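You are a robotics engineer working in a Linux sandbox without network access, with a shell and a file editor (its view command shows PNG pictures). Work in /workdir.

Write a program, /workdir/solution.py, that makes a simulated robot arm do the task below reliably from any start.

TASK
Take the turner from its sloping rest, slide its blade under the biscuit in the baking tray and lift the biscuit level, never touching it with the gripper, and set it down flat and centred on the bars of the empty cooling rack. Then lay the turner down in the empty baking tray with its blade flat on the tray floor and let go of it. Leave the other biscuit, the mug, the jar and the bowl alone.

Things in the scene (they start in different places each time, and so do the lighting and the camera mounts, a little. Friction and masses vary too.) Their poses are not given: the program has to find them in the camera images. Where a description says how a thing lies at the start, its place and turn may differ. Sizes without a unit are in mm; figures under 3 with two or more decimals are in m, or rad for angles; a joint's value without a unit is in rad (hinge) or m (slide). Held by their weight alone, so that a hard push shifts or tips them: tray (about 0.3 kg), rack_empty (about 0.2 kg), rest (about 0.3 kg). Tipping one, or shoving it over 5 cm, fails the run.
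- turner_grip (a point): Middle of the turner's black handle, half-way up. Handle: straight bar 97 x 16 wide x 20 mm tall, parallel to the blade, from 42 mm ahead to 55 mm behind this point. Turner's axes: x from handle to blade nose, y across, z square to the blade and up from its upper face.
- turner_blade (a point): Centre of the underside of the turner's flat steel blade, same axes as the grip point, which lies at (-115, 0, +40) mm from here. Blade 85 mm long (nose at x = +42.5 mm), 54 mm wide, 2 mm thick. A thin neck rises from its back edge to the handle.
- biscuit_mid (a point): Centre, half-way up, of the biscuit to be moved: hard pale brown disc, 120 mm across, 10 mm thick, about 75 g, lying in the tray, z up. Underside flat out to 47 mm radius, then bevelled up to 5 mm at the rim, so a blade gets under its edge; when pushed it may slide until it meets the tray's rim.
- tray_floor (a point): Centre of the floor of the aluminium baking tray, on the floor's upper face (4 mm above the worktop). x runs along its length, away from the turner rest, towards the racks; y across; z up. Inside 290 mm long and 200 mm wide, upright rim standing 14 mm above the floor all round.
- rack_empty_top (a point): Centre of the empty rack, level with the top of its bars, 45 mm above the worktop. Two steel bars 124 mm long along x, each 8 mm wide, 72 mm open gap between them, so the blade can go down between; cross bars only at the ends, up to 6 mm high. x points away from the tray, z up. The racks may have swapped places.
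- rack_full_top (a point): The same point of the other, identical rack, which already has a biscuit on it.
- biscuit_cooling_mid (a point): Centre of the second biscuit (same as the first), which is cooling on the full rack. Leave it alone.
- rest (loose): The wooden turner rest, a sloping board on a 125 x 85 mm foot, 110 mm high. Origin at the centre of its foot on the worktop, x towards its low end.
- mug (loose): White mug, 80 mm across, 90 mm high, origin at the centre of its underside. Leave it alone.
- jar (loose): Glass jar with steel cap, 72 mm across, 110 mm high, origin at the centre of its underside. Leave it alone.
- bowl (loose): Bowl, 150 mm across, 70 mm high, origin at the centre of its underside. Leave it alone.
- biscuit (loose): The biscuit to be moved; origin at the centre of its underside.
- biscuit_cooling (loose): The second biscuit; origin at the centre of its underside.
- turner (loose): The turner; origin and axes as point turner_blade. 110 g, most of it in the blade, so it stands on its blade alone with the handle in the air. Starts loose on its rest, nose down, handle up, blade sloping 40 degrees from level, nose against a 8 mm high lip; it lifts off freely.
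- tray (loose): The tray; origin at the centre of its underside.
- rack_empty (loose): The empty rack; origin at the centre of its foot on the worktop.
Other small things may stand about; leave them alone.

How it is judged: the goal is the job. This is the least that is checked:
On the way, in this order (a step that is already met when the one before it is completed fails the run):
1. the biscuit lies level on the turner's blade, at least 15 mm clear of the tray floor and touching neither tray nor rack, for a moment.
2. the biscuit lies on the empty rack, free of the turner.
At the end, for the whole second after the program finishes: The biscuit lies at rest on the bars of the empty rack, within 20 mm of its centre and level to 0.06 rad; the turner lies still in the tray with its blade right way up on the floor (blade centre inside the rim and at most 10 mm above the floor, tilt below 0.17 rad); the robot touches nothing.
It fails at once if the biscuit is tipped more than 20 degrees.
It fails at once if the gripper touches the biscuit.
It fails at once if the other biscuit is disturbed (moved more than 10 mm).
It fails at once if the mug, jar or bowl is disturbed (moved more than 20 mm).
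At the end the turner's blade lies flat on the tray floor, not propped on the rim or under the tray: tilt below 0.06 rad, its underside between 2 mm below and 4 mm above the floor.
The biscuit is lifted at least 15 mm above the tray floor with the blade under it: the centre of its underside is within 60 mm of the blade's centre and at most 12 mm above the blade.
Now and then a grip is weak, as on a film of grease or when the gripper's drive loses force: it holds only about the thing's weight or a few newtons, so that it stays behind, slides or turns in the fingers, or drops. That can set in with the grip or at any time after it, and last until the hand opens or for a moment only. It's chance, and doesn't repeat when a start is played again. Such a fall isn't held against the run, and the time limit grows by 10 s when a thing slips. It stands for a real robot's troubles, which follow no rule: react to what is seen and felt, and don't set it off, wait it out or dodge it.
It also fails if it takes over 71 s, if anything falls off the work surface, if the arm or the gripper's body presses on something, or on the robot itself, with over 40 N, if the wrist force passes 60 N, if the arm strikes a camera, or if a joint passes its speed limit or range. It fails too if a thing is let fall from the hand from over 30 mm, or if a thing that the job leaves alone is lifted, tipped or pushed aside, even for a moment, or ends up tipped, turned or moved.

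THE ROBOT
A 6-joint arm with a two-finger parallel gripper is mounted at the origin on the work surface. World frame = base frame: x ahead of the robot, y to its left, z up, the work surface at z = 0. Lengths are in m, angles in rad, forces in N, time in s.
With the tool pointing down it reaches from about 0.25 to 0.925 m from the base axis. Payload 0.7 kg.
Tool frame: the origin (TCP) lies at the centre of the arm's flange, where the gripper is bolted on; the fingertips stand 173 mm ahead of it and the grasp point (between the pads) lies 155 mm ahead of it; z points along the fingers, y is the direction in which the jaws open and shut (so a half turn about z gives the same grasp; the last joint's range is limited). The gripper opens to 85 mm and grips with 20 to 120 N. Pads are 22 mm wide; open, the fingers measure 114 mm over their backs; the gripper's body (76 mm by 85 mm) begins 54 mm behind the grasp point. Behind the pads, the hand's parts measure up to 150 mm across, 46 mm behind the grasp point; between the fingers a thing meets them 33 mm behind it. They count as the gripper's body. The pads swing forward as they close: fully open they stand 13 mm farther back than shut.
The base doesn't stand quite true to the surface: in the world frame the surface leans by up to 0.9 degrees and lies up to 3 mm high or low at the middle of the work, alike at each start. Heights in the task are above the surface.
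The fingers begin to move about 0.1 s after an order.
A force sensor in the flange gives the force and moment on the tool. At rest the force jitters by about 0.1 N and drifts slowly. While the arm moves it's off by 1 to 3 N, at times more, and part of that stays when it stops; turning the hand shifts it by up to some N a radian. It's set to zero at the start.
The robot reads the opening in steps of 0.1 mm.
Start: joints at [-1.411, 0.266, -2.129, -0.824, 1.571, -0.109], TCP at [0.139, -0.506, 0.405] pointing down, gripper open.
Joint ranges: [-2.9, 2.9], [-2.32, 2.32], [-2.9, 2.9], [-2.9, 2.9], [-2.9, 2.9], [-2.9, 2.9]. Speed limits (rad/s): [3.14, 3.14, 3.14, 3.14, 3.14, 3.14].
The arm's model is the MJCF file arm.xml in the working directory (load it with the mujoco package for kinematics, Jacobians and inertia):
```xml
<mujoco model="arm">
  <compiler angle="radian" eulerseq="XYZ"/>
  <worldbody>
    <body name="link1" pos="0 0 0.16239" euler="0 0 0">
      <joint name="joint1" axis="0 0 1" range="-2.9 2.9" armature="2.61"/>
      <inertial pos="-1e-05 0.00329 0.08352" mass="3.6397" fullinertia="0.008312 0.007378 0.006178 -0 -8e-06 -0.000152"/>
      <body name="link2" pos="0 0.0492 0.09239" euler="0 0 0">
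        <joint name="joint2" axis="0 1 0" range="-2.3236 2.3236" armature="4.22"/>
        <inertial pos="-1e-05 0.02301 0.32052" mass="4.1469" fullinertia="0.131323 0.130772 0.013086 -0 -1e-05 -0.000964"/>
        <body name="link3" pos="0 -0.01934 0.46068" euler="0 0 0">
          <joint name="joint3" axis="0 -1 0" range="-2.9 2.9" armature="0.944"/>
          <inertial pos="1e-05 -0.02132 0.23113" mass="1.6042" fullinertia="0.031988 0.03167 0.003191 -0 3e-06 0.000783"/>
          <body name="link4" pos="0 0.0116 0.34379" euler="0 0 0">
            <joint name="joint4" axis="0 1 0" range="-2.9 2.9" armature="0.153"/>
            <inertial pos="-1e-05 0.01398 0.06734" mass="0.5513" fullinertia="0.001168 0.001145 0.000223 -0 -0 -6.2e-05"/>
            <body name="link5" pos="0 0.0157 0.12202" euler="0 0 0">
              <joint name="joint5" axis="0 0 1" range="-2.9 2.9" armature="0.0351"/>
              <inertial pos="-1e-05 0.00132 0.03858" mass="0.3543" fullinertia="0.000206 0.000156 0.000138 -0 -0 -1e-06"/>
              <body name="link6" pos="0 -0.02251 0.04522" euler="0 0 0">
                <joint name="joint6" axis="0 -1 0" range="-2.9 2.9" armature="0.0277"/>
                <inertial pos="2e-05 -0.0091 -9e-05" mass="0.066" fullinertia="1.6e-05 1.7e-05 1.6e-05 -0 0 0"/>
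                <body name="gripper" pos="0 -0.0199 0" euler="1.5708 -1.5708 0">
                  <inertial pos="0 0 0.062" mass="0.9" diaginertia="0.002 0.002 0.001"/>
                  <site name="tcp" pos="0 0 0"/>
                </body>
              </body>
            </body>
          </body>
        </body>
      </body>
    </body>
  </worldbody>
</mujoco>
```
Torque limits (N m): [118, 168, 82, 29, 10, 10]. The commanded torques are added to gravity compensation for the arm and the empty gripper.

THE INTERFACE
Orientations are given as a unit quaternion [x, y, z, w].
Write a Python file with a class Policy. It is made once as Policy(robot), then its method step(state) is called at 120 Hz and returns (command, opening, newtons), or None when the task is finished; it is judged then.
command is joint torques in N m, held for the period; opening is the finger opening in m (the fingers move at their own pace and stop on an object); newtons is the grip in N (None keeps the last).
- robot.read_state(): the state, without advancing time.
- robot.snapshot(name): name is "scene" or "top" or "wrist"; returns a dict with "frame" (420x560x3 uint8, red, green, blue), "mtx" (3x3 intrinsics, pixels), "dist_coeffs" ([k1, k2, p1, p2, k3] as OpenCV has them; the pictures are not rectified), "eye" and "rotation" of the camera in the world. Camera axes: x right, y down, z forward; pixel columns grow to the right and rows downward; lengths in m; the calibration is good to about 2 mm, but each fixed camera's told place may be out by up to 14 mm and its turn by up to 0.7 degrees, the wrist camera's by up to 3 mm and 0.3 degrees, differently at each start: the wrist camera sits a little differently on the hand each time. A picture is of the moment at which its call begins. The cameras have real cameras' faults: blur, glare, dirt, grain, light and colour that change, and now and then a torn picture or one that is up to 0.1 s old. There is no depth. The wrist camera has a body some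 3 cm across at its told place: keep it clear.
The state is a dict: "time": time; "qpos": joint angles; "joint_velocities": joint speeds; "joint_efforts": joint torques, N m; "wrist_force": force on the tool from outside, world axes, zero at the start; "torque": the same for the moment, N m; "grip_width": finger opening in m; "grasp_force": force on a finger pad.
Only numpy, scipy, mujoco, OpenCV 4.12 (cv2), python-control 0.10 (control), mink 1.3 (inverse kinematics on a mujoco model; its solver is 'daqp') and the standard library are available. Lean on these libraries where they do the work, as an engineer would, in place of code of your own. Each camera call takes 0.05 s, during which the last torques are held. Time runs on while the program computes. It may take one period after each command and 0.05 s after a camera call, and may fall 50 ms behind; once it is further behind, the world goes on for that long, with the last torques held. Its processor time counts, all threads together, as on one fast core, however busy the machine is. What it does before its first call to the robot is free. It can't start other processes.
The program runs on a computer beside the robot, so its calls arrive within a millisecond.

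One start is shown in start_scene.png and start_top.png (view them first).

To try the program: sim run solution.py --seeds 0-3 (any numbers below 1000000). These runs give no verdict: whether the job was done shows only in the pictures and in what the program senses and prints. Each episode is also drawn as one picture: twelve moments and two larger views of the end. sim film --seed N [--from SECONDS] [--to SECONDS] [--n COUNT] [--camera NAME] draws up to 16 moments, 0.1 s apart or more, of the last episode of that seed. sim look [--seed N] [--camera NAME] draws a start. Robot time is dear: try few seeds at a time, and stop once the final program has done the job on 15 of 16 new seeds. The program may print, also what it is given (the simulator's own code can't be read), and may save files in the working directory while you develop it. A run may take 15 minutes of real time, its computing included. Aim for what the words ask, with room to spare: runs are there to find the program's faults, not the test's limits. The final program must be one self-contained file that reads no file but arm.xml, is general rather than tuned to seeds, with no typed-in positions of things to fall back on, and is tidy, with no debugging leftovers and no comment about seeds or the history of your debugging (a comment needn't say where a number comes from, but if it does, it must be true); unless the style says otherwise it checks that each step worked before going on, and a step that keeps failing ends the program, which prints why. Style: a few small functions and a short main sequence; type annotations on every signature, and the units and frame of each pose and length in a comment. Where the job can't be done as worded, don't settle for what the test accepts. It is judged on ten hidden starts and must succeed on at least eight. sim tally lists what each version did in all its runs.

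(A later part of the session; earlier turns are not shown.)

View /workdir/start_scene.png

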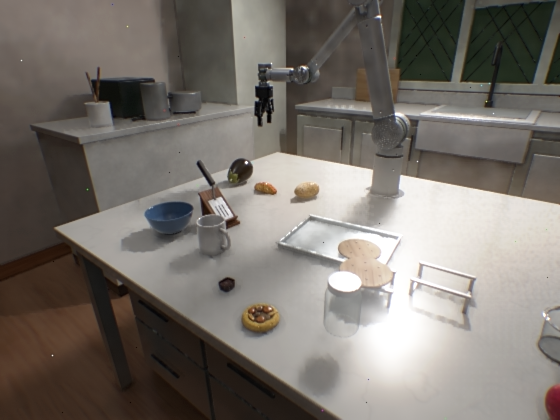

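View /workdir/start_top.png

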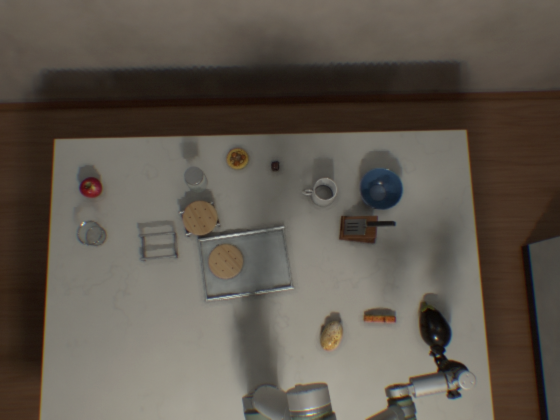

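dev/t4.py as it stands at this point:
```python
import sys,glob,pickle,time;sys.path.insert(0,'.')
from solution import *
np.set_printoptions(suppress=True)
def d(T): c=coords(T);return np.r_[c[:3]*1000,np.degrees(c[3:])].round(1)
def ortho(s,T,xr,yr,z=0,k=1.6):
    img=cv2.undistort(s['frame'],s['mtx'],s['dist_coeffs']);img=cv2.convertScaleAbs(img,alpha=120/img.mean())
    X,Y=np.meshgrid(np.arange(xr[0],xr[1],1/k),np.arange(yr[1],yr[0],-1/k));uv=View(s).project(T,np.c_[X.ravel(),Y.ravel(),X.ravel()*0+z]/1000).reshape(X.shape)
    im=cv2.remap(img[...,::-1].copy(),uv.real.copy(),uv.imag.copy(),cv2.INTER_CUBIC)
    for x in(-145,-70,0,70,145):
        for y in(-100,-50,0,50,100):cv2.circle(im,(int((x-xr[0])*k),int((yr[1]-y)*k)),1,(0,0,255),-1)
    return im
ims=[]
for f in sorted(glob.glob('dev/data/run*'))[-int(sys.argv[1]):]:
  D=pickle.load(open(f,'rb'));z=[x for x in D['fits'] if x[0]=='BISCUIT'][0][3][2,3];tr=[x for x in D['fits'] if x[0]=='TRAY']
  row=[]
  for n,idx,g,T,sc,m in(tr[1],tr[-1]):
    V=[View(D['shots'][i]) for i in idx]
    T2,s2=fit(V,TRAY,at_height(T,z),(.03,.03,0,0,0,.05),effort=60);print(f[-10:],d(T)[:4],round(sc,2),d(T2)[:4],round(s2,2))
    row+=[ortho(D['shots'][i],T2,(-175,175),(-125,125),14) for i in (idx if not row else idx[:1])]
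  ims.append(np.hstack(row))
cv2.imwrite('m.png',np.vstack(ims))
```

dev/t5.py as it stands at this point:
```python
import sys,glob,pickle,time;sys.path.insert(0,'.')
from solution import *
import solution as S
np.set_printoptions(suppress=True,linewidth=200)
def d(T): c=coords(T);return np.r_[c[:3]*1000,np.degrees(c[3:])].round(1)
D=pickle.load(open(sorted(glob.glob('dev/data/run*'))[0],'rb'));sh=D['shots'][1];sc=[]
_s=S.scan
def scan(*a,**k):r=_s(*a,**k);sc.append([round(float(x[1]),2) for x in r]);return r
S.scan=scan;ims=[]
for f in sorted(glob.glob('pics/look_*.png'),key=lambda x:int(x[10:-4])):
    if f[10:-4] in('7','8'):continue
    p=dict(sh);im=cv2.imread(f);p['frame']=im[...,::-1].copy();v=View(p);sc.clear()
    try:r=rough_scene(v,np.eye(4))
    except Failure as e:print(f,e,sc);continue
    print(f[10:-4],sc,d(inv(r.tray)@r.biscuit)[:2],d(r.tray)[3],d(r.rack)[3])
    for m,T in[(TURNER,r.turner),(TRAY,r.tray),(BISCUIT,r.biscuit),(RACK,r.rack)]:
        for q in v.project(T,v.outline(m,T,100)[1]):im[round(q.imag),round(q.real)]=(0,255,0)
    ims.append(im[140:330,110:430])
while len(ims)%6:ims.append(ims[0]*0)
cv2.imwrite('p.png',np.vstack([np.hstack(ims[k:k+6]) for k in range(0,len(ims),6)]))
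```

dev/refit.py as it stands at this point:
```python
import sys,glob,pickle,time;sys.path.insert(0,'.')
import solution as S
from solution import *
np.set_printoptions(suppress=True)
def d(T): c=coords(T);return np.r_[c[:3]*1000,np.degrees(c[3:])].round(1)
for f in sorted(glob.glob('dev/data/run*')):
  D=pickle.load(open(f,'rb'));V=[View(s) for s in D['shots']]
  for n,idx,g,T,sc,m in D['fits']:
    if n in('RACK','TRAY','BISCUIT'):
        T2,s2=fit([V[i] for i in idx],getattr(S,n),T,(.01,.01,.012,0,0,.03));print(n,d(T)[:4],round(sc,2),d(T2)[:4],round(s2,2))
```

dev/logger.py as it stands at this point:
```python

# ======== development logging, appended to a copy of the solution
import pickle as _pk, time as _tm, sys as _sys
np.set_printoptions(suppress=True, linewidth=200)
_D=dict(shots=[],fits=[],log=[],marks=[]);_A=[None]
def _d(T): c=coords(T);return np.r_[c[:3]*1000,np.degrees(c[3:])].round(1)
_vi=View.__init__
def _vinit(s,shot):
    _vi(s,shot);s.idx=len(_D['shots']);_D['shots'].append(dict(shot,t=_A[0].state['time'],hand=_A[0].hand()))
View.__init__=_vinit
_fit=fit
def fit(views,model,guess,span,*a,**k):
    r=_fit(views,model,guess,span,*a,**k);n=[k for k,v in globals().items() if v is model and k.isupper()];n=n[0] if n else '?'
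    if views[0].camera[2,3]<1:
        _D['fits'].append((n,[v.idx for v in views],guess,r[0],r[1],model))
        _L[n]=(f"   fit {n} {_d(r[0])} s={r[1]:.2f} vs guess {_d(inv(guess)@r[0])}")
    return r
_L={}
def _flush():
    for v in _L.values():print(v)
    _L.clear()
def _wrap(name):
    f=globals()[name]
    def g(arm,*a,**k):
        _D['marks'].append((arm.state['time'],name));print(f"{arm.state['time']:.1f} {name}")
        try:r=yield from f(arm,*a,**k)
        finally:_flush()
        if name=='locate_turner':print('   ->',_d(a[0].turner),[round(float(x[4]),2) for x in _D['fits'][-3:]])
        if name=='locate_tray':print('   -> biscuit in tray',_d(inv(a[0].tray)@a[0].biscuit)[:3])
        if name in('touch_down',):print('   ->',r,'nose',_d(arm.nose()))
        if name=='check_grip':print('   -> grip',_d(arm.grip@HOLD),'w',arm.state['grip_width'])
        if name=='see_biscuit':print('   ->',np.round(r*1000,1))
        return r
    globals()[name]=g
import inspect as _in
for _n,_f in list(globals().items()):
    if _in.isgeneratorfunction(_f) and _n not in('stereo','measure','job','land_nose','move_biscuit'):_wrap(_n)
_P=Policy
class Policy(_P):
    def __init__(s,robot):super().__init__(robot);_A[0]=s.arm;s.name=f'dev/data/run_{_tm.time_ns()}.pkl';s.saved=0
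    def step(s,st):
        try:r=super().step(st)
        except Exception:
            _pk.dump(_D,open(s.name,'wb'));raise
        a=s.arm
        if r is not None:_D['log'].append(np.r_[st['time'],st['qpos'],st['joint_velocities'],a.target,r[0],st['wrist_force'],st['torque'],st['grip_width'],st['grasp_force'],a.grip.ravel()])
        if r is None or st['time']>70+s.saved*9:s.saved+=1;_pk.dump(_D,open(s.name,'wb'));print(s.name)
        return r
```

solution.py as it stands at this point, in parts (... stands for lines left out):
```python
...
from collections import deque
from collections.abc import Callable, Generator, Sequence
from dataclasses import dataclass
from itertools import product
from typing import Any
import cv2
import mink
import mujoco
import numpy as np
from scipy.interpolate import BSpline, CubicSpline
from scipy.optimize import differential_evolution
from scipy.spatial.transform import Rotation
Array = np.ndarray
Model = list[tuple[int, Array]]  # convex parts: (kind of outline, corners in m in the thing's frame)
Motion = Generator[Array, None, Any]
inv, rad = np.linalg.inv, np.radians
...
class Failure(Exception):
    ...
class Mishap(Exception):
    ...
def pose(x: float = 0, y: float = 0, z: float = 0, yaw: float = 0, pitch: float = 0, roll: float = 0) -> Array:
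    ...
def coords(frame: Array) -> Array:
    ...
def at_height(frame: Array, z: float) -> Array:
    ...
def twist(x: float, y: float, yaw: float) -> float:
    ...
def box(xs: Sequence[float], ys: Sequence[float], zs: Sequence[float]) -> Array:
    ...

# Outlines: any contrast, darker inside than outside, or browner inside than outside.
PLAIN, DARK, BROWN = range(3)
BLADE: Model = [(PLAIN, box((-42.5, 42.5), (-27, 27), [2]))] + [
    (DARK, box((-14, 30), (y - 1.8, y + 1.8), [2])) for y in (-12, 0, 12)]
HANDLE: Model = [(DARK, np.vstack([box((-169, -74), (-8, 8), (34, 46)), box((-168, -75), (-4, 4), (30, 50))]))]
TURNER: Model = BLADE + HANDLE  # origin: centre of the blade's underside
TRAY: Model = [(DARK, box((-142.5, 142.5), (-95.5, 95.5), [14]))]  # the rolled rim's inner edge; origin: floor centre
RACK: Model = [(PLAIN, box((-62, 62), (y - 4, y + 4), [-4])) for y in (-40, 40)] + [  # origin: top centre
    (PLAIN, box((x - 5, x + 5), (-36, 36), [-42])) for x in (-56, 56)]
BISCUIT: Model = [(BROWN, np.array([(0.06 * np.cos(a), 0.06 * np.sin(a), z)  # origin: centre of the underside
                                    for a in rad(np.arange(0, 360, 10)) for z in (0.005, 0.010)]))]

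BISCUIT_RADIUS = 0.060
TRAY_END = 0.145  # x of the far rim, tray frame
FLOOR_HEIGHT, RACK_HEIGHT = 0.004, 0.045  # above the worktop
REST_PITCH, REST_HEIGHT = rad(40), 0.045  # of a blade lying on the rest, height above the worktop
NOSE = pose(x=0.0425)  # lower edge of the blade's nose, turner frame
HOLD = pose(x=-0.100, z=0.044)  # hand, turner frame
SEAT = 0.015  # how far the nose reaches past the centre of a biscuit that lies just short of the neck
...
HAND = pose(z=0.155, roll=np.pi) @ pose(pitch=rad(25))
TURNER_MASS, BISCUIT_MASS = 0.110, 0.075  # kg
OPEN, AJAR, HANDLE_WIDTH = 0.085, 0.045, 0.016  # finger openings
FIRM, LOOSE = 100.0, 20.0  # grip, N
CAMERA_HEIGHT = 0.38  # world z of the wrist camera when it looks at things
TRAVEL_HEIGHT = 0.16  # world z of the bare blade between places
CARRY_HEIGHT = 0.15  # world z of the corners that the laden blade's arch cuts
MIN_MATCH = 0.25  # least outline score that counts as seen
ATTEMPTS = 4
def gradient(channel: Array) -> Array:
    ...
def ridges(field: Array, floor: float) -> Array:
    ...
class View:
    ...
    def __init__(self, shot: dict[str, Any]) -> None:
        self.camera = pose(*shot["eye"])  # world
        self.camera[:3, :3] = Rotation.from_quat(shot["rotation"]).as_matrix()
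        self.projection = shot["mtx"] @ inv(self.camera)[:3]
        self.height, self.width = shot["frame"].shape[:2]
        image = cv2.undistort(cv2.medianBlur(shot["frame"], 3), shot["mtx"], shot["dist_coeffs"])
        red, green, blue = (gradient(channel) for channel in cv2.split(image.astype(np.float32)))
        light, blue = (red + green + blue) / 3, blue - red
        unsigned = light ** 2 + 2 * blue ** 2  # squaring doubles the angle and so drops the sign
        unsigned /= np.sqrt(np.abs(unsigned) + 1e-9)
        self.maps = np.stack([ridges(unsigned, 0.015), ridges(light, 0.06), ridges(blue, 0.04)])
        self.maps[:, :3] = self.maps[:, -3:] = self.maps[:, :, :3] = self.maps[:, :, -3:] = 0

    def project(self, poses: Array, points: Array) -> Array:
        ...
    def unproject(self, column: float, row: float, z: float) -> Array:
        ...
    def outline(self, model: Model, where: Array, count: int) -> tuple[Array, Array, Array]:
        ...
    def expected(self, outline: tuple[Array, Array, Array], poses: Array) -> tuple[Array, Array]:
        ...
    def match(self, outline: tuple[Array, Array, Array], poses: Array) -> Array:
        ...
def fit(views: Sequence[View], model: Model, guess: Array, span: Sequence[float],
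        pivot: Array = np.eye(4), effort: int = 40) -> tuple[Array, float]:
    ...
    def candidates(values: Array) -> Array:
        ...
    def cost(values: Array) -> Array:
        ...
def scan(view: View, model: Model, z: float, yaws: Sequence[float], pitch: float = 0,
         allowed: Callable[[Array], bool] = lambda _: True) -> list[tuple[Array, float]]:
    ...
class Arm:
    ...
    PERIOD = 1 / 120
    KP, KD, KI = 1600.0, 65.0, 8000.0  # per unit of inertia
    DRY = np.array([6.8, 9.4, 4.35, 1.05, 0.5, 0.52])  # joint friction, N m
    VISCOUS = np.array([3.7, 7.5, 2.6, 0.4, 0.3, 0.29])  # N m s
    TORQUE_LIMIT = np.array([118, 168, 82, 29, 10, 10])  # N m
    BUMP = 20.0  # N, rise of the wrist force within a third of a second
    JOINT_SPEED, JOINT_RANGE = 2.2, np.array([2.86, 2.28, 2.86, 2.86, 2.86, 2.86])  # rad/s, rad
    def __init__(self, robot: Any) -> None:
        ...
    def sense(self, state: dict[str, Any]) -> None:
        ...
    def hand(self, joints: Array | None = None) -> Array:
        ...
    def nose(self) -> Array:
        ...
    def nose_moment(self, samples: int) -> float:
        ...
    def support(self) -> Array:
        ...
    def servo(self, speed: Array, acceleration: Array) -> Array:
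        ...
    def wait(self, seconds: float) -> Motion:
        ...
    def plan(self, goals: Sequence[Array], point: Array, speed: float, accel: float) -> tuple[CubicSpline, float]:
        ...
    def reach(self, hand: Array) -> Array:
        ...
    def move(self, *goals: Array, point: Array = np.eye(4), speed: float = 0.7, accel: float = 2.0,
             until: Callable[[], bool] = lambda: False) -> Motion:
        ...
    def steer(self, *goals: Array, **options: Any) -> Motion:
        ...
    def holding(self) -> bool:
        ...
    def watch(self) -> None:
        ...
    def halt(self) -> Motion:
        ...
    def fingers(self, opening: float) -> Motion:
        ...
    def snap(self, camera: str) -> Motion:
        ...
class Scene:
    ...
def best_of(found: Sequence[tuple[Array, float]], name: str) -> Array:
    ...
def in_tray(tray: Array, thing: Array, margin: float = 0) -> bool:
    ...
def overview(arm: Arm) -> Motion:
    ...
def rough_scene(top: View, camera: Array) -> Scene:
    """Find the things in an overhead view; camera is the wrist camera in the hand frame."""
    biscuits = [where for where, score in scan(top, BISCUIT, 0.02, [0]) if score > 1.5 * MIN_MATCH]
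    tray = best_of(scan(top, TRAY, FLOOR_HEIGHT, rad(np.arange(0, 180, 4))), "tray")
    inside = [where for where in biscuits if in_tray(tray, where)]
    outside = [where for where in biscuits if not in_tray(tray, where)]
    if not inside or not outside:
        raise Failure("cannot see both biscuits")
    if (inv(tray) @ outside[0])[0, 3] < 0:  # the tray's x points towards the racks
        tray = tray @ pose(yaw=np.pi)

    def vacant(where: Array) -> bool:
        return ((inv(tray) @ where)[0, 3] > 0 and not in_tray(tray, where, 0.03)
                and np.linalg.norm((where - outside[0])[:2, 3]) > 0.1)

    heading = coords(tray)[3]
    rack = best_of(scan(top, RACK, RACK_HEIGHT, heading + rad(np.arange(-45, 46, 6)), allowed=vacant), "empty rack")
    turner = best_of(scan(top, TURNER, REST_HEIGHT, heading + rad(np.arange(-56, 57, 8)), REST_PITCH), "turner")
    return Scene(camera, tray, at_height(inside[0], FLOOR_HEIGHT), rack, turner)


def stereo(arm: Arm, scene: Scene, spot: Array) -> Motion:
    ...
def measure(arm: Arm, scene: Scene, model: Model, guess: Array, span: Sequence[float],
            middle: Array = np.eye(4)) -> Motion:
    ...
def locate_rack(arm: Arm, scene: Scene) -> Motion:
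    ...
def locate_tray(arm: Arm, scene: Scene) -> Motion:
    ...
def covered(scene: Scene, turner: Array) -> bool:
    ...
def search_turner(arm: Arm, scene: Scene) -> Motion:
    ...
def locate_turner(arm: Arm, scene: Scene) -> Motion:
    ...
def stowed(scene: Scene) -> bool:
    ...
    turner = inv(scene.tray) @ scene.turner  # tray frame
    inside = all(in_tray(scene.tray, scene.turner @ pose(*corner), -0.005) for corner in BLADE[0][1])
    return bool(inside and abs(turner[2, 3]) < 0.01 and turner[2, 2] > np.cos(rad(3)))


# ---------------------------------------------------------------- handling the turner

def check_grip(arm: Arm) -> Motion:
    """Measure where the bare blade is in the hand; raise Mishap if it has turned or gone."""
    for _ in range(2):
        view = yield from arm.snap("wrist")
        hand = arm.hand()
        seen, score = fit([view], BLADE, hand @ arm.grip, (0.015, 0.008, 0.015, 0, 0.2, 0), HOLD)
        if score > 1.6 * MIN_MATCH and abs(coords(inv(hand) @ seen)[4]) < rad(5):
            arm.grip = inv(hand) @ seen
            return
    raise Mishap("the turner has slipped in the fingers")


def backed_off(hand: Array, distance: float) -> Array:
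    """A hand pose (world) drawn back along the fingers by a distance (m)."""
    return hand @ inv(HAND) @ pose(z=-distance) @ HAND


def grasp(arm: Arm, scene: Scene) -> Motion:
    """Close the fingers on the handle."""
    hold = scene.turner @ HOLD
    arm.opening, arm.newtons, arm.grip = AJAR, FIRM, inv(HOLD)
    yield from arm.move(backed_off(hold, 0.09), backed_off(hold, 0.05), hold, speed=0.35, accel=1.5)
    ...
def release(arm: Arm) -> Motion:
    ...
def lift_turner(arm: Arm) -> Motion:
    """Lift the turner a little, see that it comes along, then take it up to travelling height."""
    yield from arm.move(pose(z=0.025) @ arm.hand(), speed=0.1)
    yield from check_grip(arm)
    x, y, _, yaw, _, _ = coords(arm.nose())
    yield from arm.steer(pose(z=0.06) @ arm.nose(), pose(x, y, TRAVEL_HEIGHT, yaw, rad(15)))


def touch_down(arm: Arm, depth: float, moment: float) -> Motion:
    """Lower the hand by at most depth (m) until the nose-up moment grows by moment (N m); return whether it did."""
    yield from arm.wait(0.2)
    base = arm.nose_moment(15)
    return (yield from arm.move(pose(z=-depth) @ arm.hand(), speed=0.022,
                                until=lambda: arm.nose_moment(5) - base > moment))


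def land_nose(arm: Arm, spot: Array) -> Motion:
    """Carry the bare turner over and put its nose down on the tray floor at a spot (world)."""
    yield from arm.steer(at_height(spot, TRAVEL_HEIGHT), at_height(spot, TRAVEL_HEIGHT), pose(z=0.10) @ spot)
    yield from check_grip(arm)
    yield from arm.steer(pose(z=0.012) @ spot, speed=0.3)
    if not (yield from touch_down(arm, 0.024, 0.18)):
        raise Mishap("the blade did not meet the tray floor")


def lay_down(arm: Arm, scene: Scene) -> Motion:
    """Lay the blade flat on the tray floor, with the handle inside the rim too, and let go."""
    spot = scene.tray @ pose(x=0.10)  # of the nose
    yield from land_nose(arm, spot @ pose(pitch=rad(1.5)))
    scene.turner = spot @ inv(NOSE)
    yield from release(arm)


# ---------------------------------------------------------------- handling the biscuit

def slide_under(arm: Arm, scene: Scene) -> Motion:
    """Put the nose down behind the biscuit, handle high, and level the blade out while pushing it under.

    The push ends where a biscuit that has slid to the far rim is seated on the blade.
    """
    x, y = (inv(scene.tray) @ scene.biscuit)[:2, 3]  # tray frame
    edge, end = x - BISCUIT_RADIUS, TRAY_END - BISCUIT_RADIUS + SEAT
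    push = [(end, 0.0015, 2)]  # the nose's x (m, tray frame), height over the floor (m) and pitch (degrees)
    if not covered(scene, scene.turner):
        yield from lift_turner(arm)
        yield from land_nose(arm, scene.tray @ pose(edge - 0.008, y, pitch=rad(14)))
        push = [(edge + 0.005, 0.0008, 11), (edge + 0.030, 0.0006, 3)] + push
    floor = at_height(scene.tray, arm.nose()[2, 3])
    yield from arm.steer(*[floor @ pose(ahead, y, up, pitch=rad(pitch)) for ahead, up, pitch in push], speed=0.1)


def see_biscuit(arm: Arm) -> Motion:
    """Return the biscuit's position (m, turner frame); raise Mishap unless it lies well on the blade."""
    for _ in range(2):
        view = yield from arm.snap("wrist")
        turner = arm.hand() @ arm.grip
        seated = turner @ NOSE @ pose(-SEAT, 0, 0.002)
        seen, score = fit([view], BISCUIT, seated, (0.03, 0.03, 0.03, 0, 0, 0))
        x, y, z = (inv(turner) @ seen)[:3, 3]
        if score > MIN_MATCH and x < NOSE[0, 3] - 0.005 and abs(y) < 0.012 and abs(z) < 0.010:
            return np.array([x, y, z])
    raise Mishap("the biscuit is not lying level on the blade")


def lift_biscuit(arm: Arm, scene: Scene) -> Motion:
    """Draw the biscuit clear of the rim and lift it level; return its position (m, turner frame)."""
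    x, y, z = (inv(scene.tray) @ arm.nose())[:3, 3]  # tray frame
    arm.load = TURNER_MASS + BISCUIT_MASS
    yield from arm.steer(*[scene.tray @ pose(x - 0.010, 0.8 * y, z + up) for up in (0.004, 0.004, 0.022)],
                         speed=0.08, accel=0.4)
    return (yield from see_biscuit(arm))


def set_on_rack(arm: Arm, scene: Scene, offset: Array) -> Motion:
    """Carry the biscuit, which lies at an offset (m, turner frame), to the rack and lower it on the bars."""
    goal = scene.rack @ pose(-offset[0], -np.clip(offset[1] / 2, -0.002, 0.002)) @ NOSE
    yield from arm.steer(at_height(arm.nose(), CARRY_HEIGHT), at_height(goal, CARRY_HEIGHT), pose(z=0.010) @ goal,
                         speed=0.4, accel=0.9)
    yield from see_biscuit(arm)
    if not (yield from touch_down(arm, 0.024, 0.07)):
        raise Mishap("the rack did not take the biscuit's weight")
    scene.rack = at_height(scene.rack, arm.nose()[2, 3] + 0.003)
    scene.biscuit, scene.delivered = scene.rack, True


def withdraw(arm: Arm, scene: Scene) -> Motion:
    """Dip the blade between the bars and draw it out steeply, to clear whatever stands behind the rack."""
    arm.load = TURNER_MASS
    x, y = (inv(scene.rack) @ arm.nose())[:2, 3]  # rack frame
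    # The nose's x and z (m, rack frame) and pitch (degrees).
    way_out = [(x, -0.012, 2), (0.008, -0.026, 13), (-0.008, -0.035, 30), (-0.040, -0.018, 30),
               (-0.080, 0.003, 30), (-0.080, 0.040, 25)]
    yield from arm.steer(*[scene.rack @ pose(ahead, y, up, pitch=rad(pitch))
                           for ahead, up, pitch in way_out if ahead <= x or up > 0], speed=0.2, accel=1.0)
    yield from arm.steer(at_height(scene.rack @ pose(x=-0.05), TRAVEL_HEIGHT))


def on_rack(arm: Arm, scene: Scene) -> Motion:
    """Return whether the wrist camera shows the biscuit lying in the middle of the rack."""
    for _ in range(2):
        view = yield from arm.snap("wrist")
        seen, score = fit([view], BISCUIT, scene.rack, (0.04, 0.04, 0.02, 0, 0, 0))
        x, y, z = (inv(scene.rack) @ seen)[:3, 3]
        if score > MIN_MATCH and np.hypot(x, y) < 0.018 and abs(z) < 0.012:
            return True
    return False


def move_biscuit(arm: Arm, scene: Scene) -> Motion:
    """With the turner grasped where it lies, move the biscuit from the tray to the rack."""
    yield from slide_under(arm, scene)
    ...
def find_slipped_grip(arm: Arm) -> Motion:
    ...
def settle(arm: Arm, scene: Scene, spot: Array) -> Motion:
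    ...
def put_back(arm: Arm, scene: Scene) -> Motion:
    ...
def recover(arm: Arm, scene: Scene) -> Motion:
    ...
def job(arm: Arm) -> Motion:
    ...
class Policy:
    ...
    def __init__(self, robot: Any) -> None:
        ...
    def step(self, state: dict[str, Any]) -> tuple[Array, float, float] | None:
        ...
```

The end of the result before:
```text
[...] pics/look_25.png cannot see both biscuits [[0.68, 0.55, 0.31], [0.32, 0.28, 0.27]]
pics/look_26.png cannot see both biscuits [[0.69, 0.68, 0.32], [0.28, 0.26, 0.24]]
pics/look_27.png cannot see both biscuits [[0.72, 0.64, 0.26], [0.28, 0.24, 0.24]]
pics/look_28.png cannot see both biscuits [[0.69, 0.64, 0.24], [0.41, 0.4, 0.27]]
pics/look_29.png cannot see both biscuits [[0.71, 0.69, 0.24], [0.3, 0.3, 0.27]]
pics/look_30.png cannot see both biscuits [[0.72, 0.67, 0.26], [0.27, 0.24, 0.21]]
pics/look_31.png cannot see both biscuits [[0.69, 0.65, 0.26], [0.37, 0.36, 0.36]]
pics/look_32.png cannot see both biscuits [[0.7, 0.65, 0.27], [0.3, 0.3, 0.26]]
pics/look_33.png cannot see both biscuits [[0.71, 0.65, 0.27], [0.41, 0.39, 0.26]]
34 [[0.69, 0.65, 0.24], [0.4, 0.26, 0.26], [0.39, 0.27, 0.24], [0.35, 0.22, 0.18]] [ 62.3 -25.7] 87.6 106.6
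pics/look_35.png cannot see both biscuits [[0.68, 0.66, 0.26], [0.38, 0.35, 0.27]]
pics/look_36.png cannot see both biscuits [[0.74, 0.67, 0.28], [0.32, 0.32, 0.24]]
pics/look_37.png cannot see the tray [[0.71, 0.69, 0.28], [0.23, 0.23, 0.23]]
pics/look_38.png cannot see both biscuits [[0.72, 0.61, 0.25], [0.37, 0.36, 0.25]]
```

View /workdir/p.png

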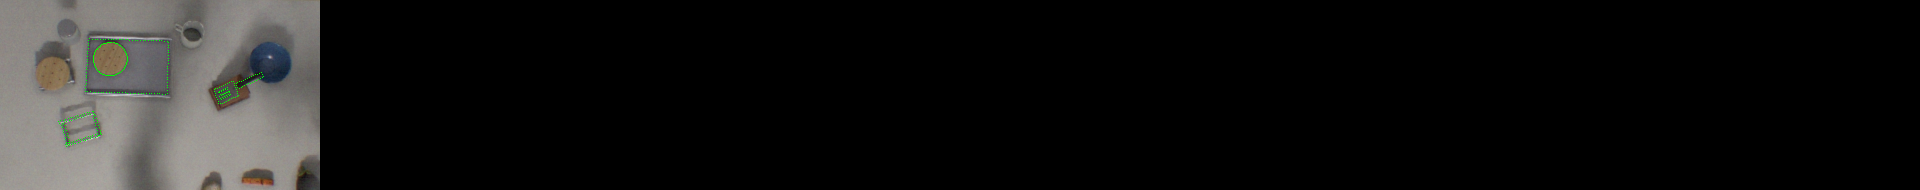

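```bash
cd /workdir; cat > dev/t6.py <<'E'
import sys,glob,pickle,time;sys.path.insert(0,'.')
from solution import *
import matplotlib;matplotlib.use('Agg');import matplotlib.pyplot as P
fig,ax=P.subplots(5,4,figsize=(20,14))
for r,f in enumerate(sorted(glob.glob('dev/data/run*'))):
  D=pickle.load(open(f,'rb'));z=[x for x in D['fits'] if x[0]=='BISCUIT'][0][3][2,3];n,idx,g,T,sc,m=[x for x in D['fits'] if x[0]=='TRAY'][1];T=at_height(T,z)
  for i in idx:
    s=D['shots'][i];img=cv2.undistort(s['frame'],s['mtx'],s['dist_coeffs']).mean(2).astype(np.float32);v=View(s)
    for k,(axis,sg) in enumerate([(0,1),(0,-1),(1,1),(1,-1)]):
        a=np.arange(-25,25,.5)+(145,100)[axis];b=np.arange(-40,40,2.)-(0,50)[axis];A,B=np.meshgrid(a*sg,b)
        X,Y=(A,B) if axis==0 else (B,A)
        uv=v.project(T,np.c_[X.ravel(),Y.ravel(),X.ravel()*0+14]/1000).reshape(X.shape)
        ax[r,k].plot(a,np.median(cv2.remap(img,uv.real.copy(),uv.imag.copy(),1),0));ax[r,k].grid(True);ax[r,k].set_title(f'{axis} {sg}')
fig.tight_layout();fig.savefig('p.png')
E
python dev/t6.py
```

View /workdir/p.png

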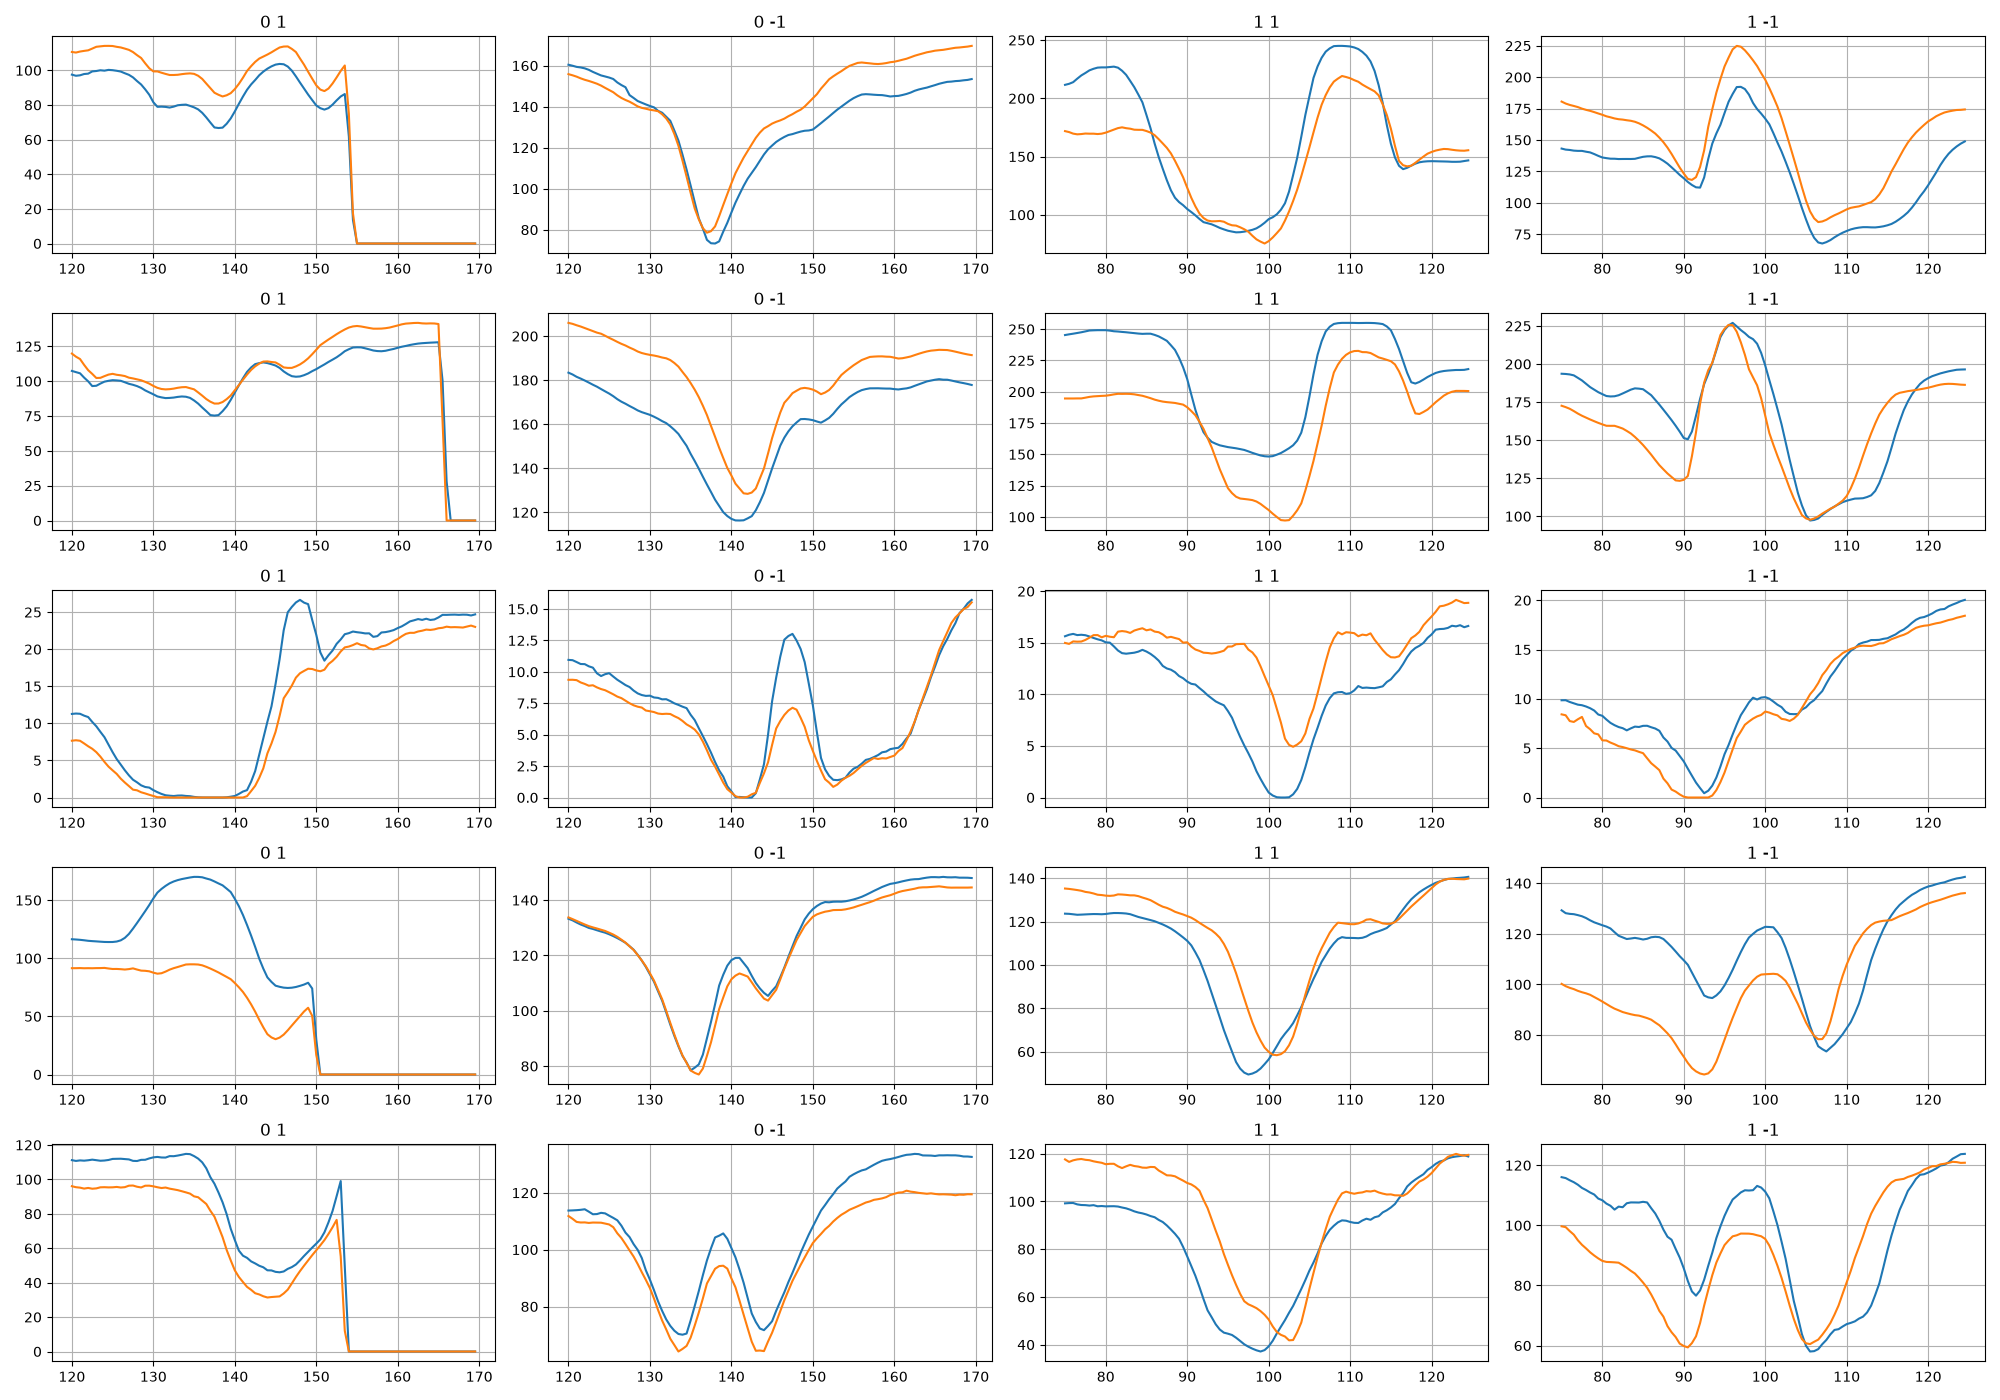

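```bash
cd /workdir; python - <<'E'
exec(open('dev/ed.py').read())
between("TRAY: Model","RACK: Model",'''TRAY: Model = [(DARK, box((-144, 144), (-99.5, 99.5), [14]))]  # inner edge of the rim; origin: centre of the floor
TRAY_AFAR: Model = [(PLAIN, box((-144, 144), (-95, 95), [14])), (PLAIN, box((-150, 150), (-105, 105), [14]))]
''')
rep("scan(top, TRAY, ","scan(top, TRAY_AFAR, ")
rep('''        image = cv2.undistort(cv2.medianBlur(shot["frame"], 3), shot["mtx"], shot["dist_coeffs"])
''','''        lens = cv2.initUndistortRectifyMap(shot["mtx"], shot["dist_coeffs"], None, shot["mtx"],
                                           (self.width, self.height), cv2.CV_32FC1)
        image = cv2.remap(cv2.medianBlur(shot["frame"], 3), *lens, cv2.INTER_LINEAR, borderMode=cv2.BORDER_REPLICATE)
''')
between("def check_grip","def backed_off",'''def check_grip(arm: Arm) -> Motion:
    """Measure where the bare blade is in the hand; raise Mishap if it has turned or gone.

    One picture tells depth less well than the grasp does, so only the blade's x and y are adopted.
    """
    for _ in range(2):
        view = yield from arm.snap("wrist")
        hand = arm.hand()
        seen, score = fit([view], BLADE, hand @ inv(HOLD), (0.015, 0.008, 0, 0, 0.2, 0), HOLD)
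        x, y, _, _, swing, _ = coords(HOLD @ inv(hand) @ seen)
        if score > 1.6 * MIN_MATCH and abs(swing) < rad(4):
            arm.grip = inv(HOLD) @ pose(x, y)
            return
    raise Mishap("the turner has slipped in the fingers")


''')
between("def touch_down","def lay_down",'''def touch_down(arm: Arm, depth: float, moment: float) -> Motion:
    """Lower the hand by at most depth (m) until the nose-up moment grows by moment (N m).

    Returns the moment (N m) felt before the touch, or None if there was no touch.
    """
    yield from arm.wait(0.2)
    base = arm.nose_moment(15)
    touched = yield from arm.move(pose(z=-depth) @ arm.hand(), speed=0.022,
                                  until=lambda: arm.nose_moment(5) - base > moment)
    return base if touched else None


def land_nose(arm: Arm, spot: Array) -> Motion:
    """Carry the bare turner over and bring its nose to just touch the tray floor at a spot (world)."""
    yield from arm.steer(at_height(spot, TRAVEL_HEIGHT), at_height(spot, TRAVEL_HEIGHT), pose(z=0.10) @ spot)
    yield from check_grip(arm)
    yield from arm.steer(pose(z=0.013) @ spot, speed=0.3)
    base = yield from touch_down(arm, 0.024, 0.18)
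    if base is None:
        raise Mishap("the blade did not meet the tray floor")
    yield from arm.move(pose(z=0.002) @ arm.hand(), speed=0.005, until=lambda: arm.nose_moment(4) - base < 0.06)


''')
between("def slide_under","def set_on_rack",'''def see_biscuit(arm: Arm) -> Motion:
    """Return the position (m, turner frame) of a biscuit on or just ahead of the blade, or None."""
    for _ in range(2):
        view = yield from arm.snap("wrist")
        turner = arm.hand() @ arm.grip
        seen, score = fit([view], BISCUIT, turner @ NOSE @ pose(x=0.005), (0.04, 0.03, 0.03, 0, 0, 0), effort=50)
        if score > 0.8 * MIN_MATCH:
            return (inv(turner) @ seen)[:3, 3]
    return None


def check_load(arm: Arm) -> Motion:
    """Return the biscuit's position (m, turner frame); raise Mishap unless it lies well on the blade."""
    offset = yield from see_biscuit(arm)
    if offset is None or offset[0] > NOSE[0, 3] - 0.006 or abs(offset[1]) > 0.012 or abs(offset[2]) > 0.010:
        raise Mishap("the biscuit is not lying level on the blade")
    return offset


def slide_under(arm: Arm, scene: Scene) -> Motion:
    """Put the nose down behind the biscuit, handle high, and level the blade out while pushing it under.

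    The biscuit may slide to the far rim first, so the push goes on until it is seen to be seated.
    """
    x, y = (inv(scene.tray) @ scene.biscuit)[:2, 3]  # tray frame
    edge, end = x - BISCUIT_RADIUS, max(x, TRAY_END - BISCUIT_RADIUS - 0.002) + SEAT
    push = [(end, 0.0012, 2)]  # the nose's x (m, tray frame), height over the floor (m) and pitch (degrees)
    if not covered(scene, scene.turner):
        yield from lift_turner(arm)
        yield from land_nose(arm, scene.tray @ pose(edge - 0.008, y, pitch=rad(14)))
        push = [(edge + 0.005, 0.0004, 11), (edge + 0.030, 0.0005, 3)] + push
    floor = at_height(scene.tray, arm.nose()[2, 3])
    for _ in range(3):
        yield from arm.steer(*[floor @ pose(ahead, y, up, pitch=rad(pitch)) for ahead, up, pitch in push], speed=0.1)
        offset = yield from see_biscuit(arm)
        if offset is None:
            break
        short = offset[0] + SEAT - NOSE[0, 3]
        if short < 0.002:
            return
        end += min(short, 0.010)
        push = [(end, 0.0012, 2)]
    raise Mishap("the blade did not get under the biscuit")


def lift_biscuit(arm: Arm, scene: Scene) -> Motion:
    """Draw the biscuit clear of the rim and lift it level; return its position (m, turner frame)."""
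    x, y, z = (inv(scene.tray) @ arm.nose())[:3, 3]  # tray frame
    arm.load = TURNER_MASS + BISCUIT_MASS
    yield from arm.steer(*[scene.tray @ pose(x - 0.010, 0.8 * y, z + up) for up in (0.004, 0.004, 0.022)],
                         speed=0.08, accel=0.4)
    return (yield from check_load(arm))


''')
rep('''    yield from see_biscuit(arm)
    if not (yield from touch_down(arm, 0.024, 0.07)):''','''    yield from check_load(arm)
    if (yield from touch_down(arm, 0.026, 0.07)) is None:''')
rep('''    yield from arm.steer(at_height(scene.rack @ pose(x=-0.05), TRAVEL_HEIGHT))
''','''    side = np.copysign(0.09, (inv(scene.rack) @ scene.tray)[1, 3])  # leaves the biscuit in the camera's view
    yield from arm.steer(at_height(arm.nose(), TRAVEL_HEIGHT), at_height(scene.rack @ pose(0.02, side), TRAVEL_HEIGHT))
''')
save()
s=open('dev/logger.py').read()
s=s.replace("np.round(r*1000,1)","r if r is None else np.round(r*1000,1)").replace("'move_biscuit')","'move_biscuit','check_load')")
open('dev/logger.py','w').write(s)
E
python dev/t4.py 5; python dev/t5.py
```

View /workdir/p.png

```text
622997.pkl [482.9  28.3   1.9  81.8] 0.61 [477.7  28.5   6.4  81.8] 0.42
622997.pkl [482.9  28.3   1.9  81.8] 0.61 [477.7  28.5   6.4  81.8] 0.42
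571440.pkl [480.6 -31.5  -7.   90.2] 0.58 [473.9 -34.2   3.9  90.4] 0.46
571440.pkl [480.6 -38.7  -8.3  90.5] 0.53 [473.8 -32.6   3.9  90.3] 0.4
703456.pkl [598.7 -66.1   5.5  97.7] 0.55 [593.7 -67.1   5.1  97.7] 0.66
703456.pkl [601.5 -85.6   6.2  97.8] 0.48 [594.  -68.    5.1  97.7] 0.63
932754.pkl [434.6  72.7   1.6  82.2] 0.56 [430.8  79.7   4.   82.2] 0.43
932754.pkl [433.9  66.7   1.9  82.3] 0.55 [430.8  79.9   4.   82.3] 0.43
012643.pkl [630.5 -60.   -1.7  91.6] 0.61 [624.2 -53.9   4.6  91.8] 0.49
012643.pkl [630.6 -61.3  -4.   91.7] 0.58 [624.2 -52.    4.6  91.7] 0.44
1 [[0.68, 0.6, 0.25], [0.51, 0.26, 0.25], [0.4, 0.26, 0.2], [0.37, 0.18, 0.15]] [69.5 30.6] 81.1 99.9
2 [[0.71, 0.6, 0.26], [0.49, 0.48, 0.22], [0.44, 0.24, 0.22], [0.45, 0.21, 0.13]] [ 76.3 -17.2] 98.0 97.5
3 [[0.73, 0.63, 0.24], [0.6, 0.32, 0.32], [0.37, 0.25, 0.23], [0.45, 0.23, 0.15]] [64.1 18. ] 81.3 95.7
4 [[0.7, 0.66, 0.24], [0.58, 0.37, 0.2], [0.48, 0.33, 0.24], [0.42, 0.14, 0.13]] [47.6  1.5] 89.1 97.7
5 [[0.69, 0.58, 0.33], [0.51, 0.3, 0.27], [0.32, 0.29, 0.25], [0.43, 0.23, 0.13]] [65.4 -2.8] 81.0 100.9
6 [[0.71, 0.64, 0.26], [0.58, 0.3, 0.26], [0.37, 0.25, 0.25], [0.46, 0.21, 0.13]] [61.3 -0.6] 86.3 96.4
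9 [[0.69, 0.68, 0.29], [0.5, 0.49, 0.24], [0.46, 0.22, 0.21], [0.29, 0.15, 0.13]] [82.5  4.6] 86.2 99.0
10 [[0.72, 0.65, 0.25], [0.56, 0.26, 0.26], [0.42, 0.3, 0.23], [0.44, 0.16, 0.12]] [51.2 26.6] 83.1 107.4
11 [[0.72, 0.68, 0.25], [0.54, 0.36, 0.3], [0.39, 0.24, 0.23], [0.46, 0.21, 0.16]] [71.3 -0.2] 92.4 102.6
12 [[0.65, 0.62, 0.24], [0.44, 0.25, 0.24], [0.32, 0.24, 0.23], [0.43, 0.18, 0.1]] [69.7 29.8] 96.0 105.3
13 [[0.71, 0.67, 0.26], [0.53, 0.3, 0.26], [0.45, 0.27, 0.23], [0.45, 0.21, 0.15]] [ 59.  -15.4] 81.9 106.2
14 [[0.66, 0.59, 0.26], [0.57, 0.3, 0.28], [0.35, 0.29, 0.21], [0.32, 0.18, 0.16]] [49.6 30.1] 81.8 103.2
15 [[0.67, 0.6, 0.25], [0.6, 0.3, 0.28], [0.46, 0.27, 0.18], [0.46, 0.12, 0.11]] [ 55.4 -10.1] 83.6 95.1
16 [[0.71, 0.64, 0.26], [0.56, 0.37, 0.23], [0.32, 0.25, 0.2], [0.44, 0.17, 0.12]] [43.5 33.5] 85.9 103.4
17 [[0.72, 0.65, 0.27], [0.52, 0.3, 0.3], [0.31, 0.27, 0.21], [0.45, 0.2, 0.08]] [65.   9.8] 94.2 96.3
18 [[0.65, 0.64, 0.26], [0.51, 0.27, 0.18], [0.43, 0.24, 0.22], [0.44, 0.21, 0.14]] [73.4 -9.2] 79.8 111.1
19 [[0.64, 0.59, 0.25], [0.55, 0.4, 0.31], [0.4, 0.26, 0.23], [0.3, 0.2, 0.17]] [ 78.2 -22.6] 88.7 96.4
20 [[0.71, 0.67, 0.25], [0.53, 0.29, 0.22], [0.56, 0.29, 0.23], [0.39, 0.15, 0.11]] [47.5 -0.9] 86.1 94.7
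21 [[0.68, 0.62, 0.26], [0.52, 0.31, 0.25], [0.44, 0.22, 0.2], [0.46, 0.2, 0.2]] [76.9  8.2] 81.2 103.1
22 [[0.7, 0.62, 0.29], [0.54, 0.3, 0.29], [0.46, 0.29, 0.23], [0.45, 0.2, 0.1]] [51.4 17.6] 81.7 108.5
23 [[0.69, 0.64, 0.26], [0.57, 0.34, 0.28], [0.38, 0.29, 0.23], [0.46, 0.22, 0.15]] [ 59.3 -18.8] 89.5 95.6
24 [[0.7, 0.61, 0.28], [0.57, 0.31, 0.3], [0.42, 0.33], [0.45, 0.16, 0.11]] [63.6 35.7] 83.4 99.9
25 [[0.68, 0.55, 0.31], [0.49, 0.37, 0.27], [0.35, 0.24, 0.23], [0.36, 0.15, 0.07]] [46.3 46.6] 92.4 102.4
26 [[0.69, 0.68, 0.32], [0.48, 0.36, 0.35], [0.41, 0.33], [0.39, 0.16, 0.13]] [62.4 26.2] 81.6 104.8
27 [[0.72, 0.64, 0.26], [0.58, 0.33, 0.28], [0.38, 0.35, 0.23], [0.48, 0.19, 0.14]] [61.4  9. ] 88.0 94.7
28 [[0.69, 0.64, 0.24], [0.59, 0.29, 0.27], [0.39, 0.28, 0.24], [0.28, 0.2, 0.13]] [59.8 -4.2] 88.9 100.8
29 [[0.71, 0.69, 0.24], [0.58, 0.31, 0.26], [0.44, 0.3, 0.24], [0.47, 0.21, 0.19]] [72.4  8.1] 92.2 107.0
30 [[0.72, 0.67, 0.26], [0.5, 0.34, 0.18], [0.31, 0.25], [0.45, 0.22, 0.15]] [75.7 23.5] 85.1 99.6
31 [[0.69, 0.65, 0.26], [0.45, 0.3, 0.25], [0.39, 0.26, 0.25], [0.4, 0.19, 0.14]] [50.9 -0.6] 80.1 92.8
32 [[0.7, 0.65, 0.27], [0.56, 0.38, 0.35], [0.35, 0.28, 0.23], [0.31, 0.23, 0.14]] [ 46.  -21.6] 86.5 112.0
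33 [[0.71, 0.65, 0.27], [0.57, 0.22, 0.21], [0.36, 0.26, 0.25], [0.43, 0.14, 0.11]] [71.  28.4] 92.3 106.2
34 [[0.69, 0.65, 0.24], [0.56, 0.32, 0.27], [0.39, 0.27, 0.24], [0.36, 0.22, 0.18]] [ 65.2 -22.6] 87.6 106.6
35 [[0.68, 0.66, 0.26], [0.51, 0.27, 0.25], [0.48, 0.37, 0.18], [0.31, 0.14, 0.11]] [66.8 35.8] 87.5 99.2
36 [[0.74, 0.67, 0.28], [0.52, 0.25, 0.25], [0.43, 0.32, 0.25], [0.41, 0.15, 0.14]] [56.  -0.3] 83.3 97.6
37 [[0.71, 0.69, 0.28], [0.47, 0.46, 0.41], [0.41, 0.22, 0.17], [0.4, 0.14, 0.12]] [68.9 19.6] 91.5 106.7
38 [[0.72, 0.61, 0.25], [0.59, 0.28, 0.24], [0.5, 0.35, 0.22], [0.48, 0.22, 0.1]] [ 43.4 -23.6] 97.8 96.9
```

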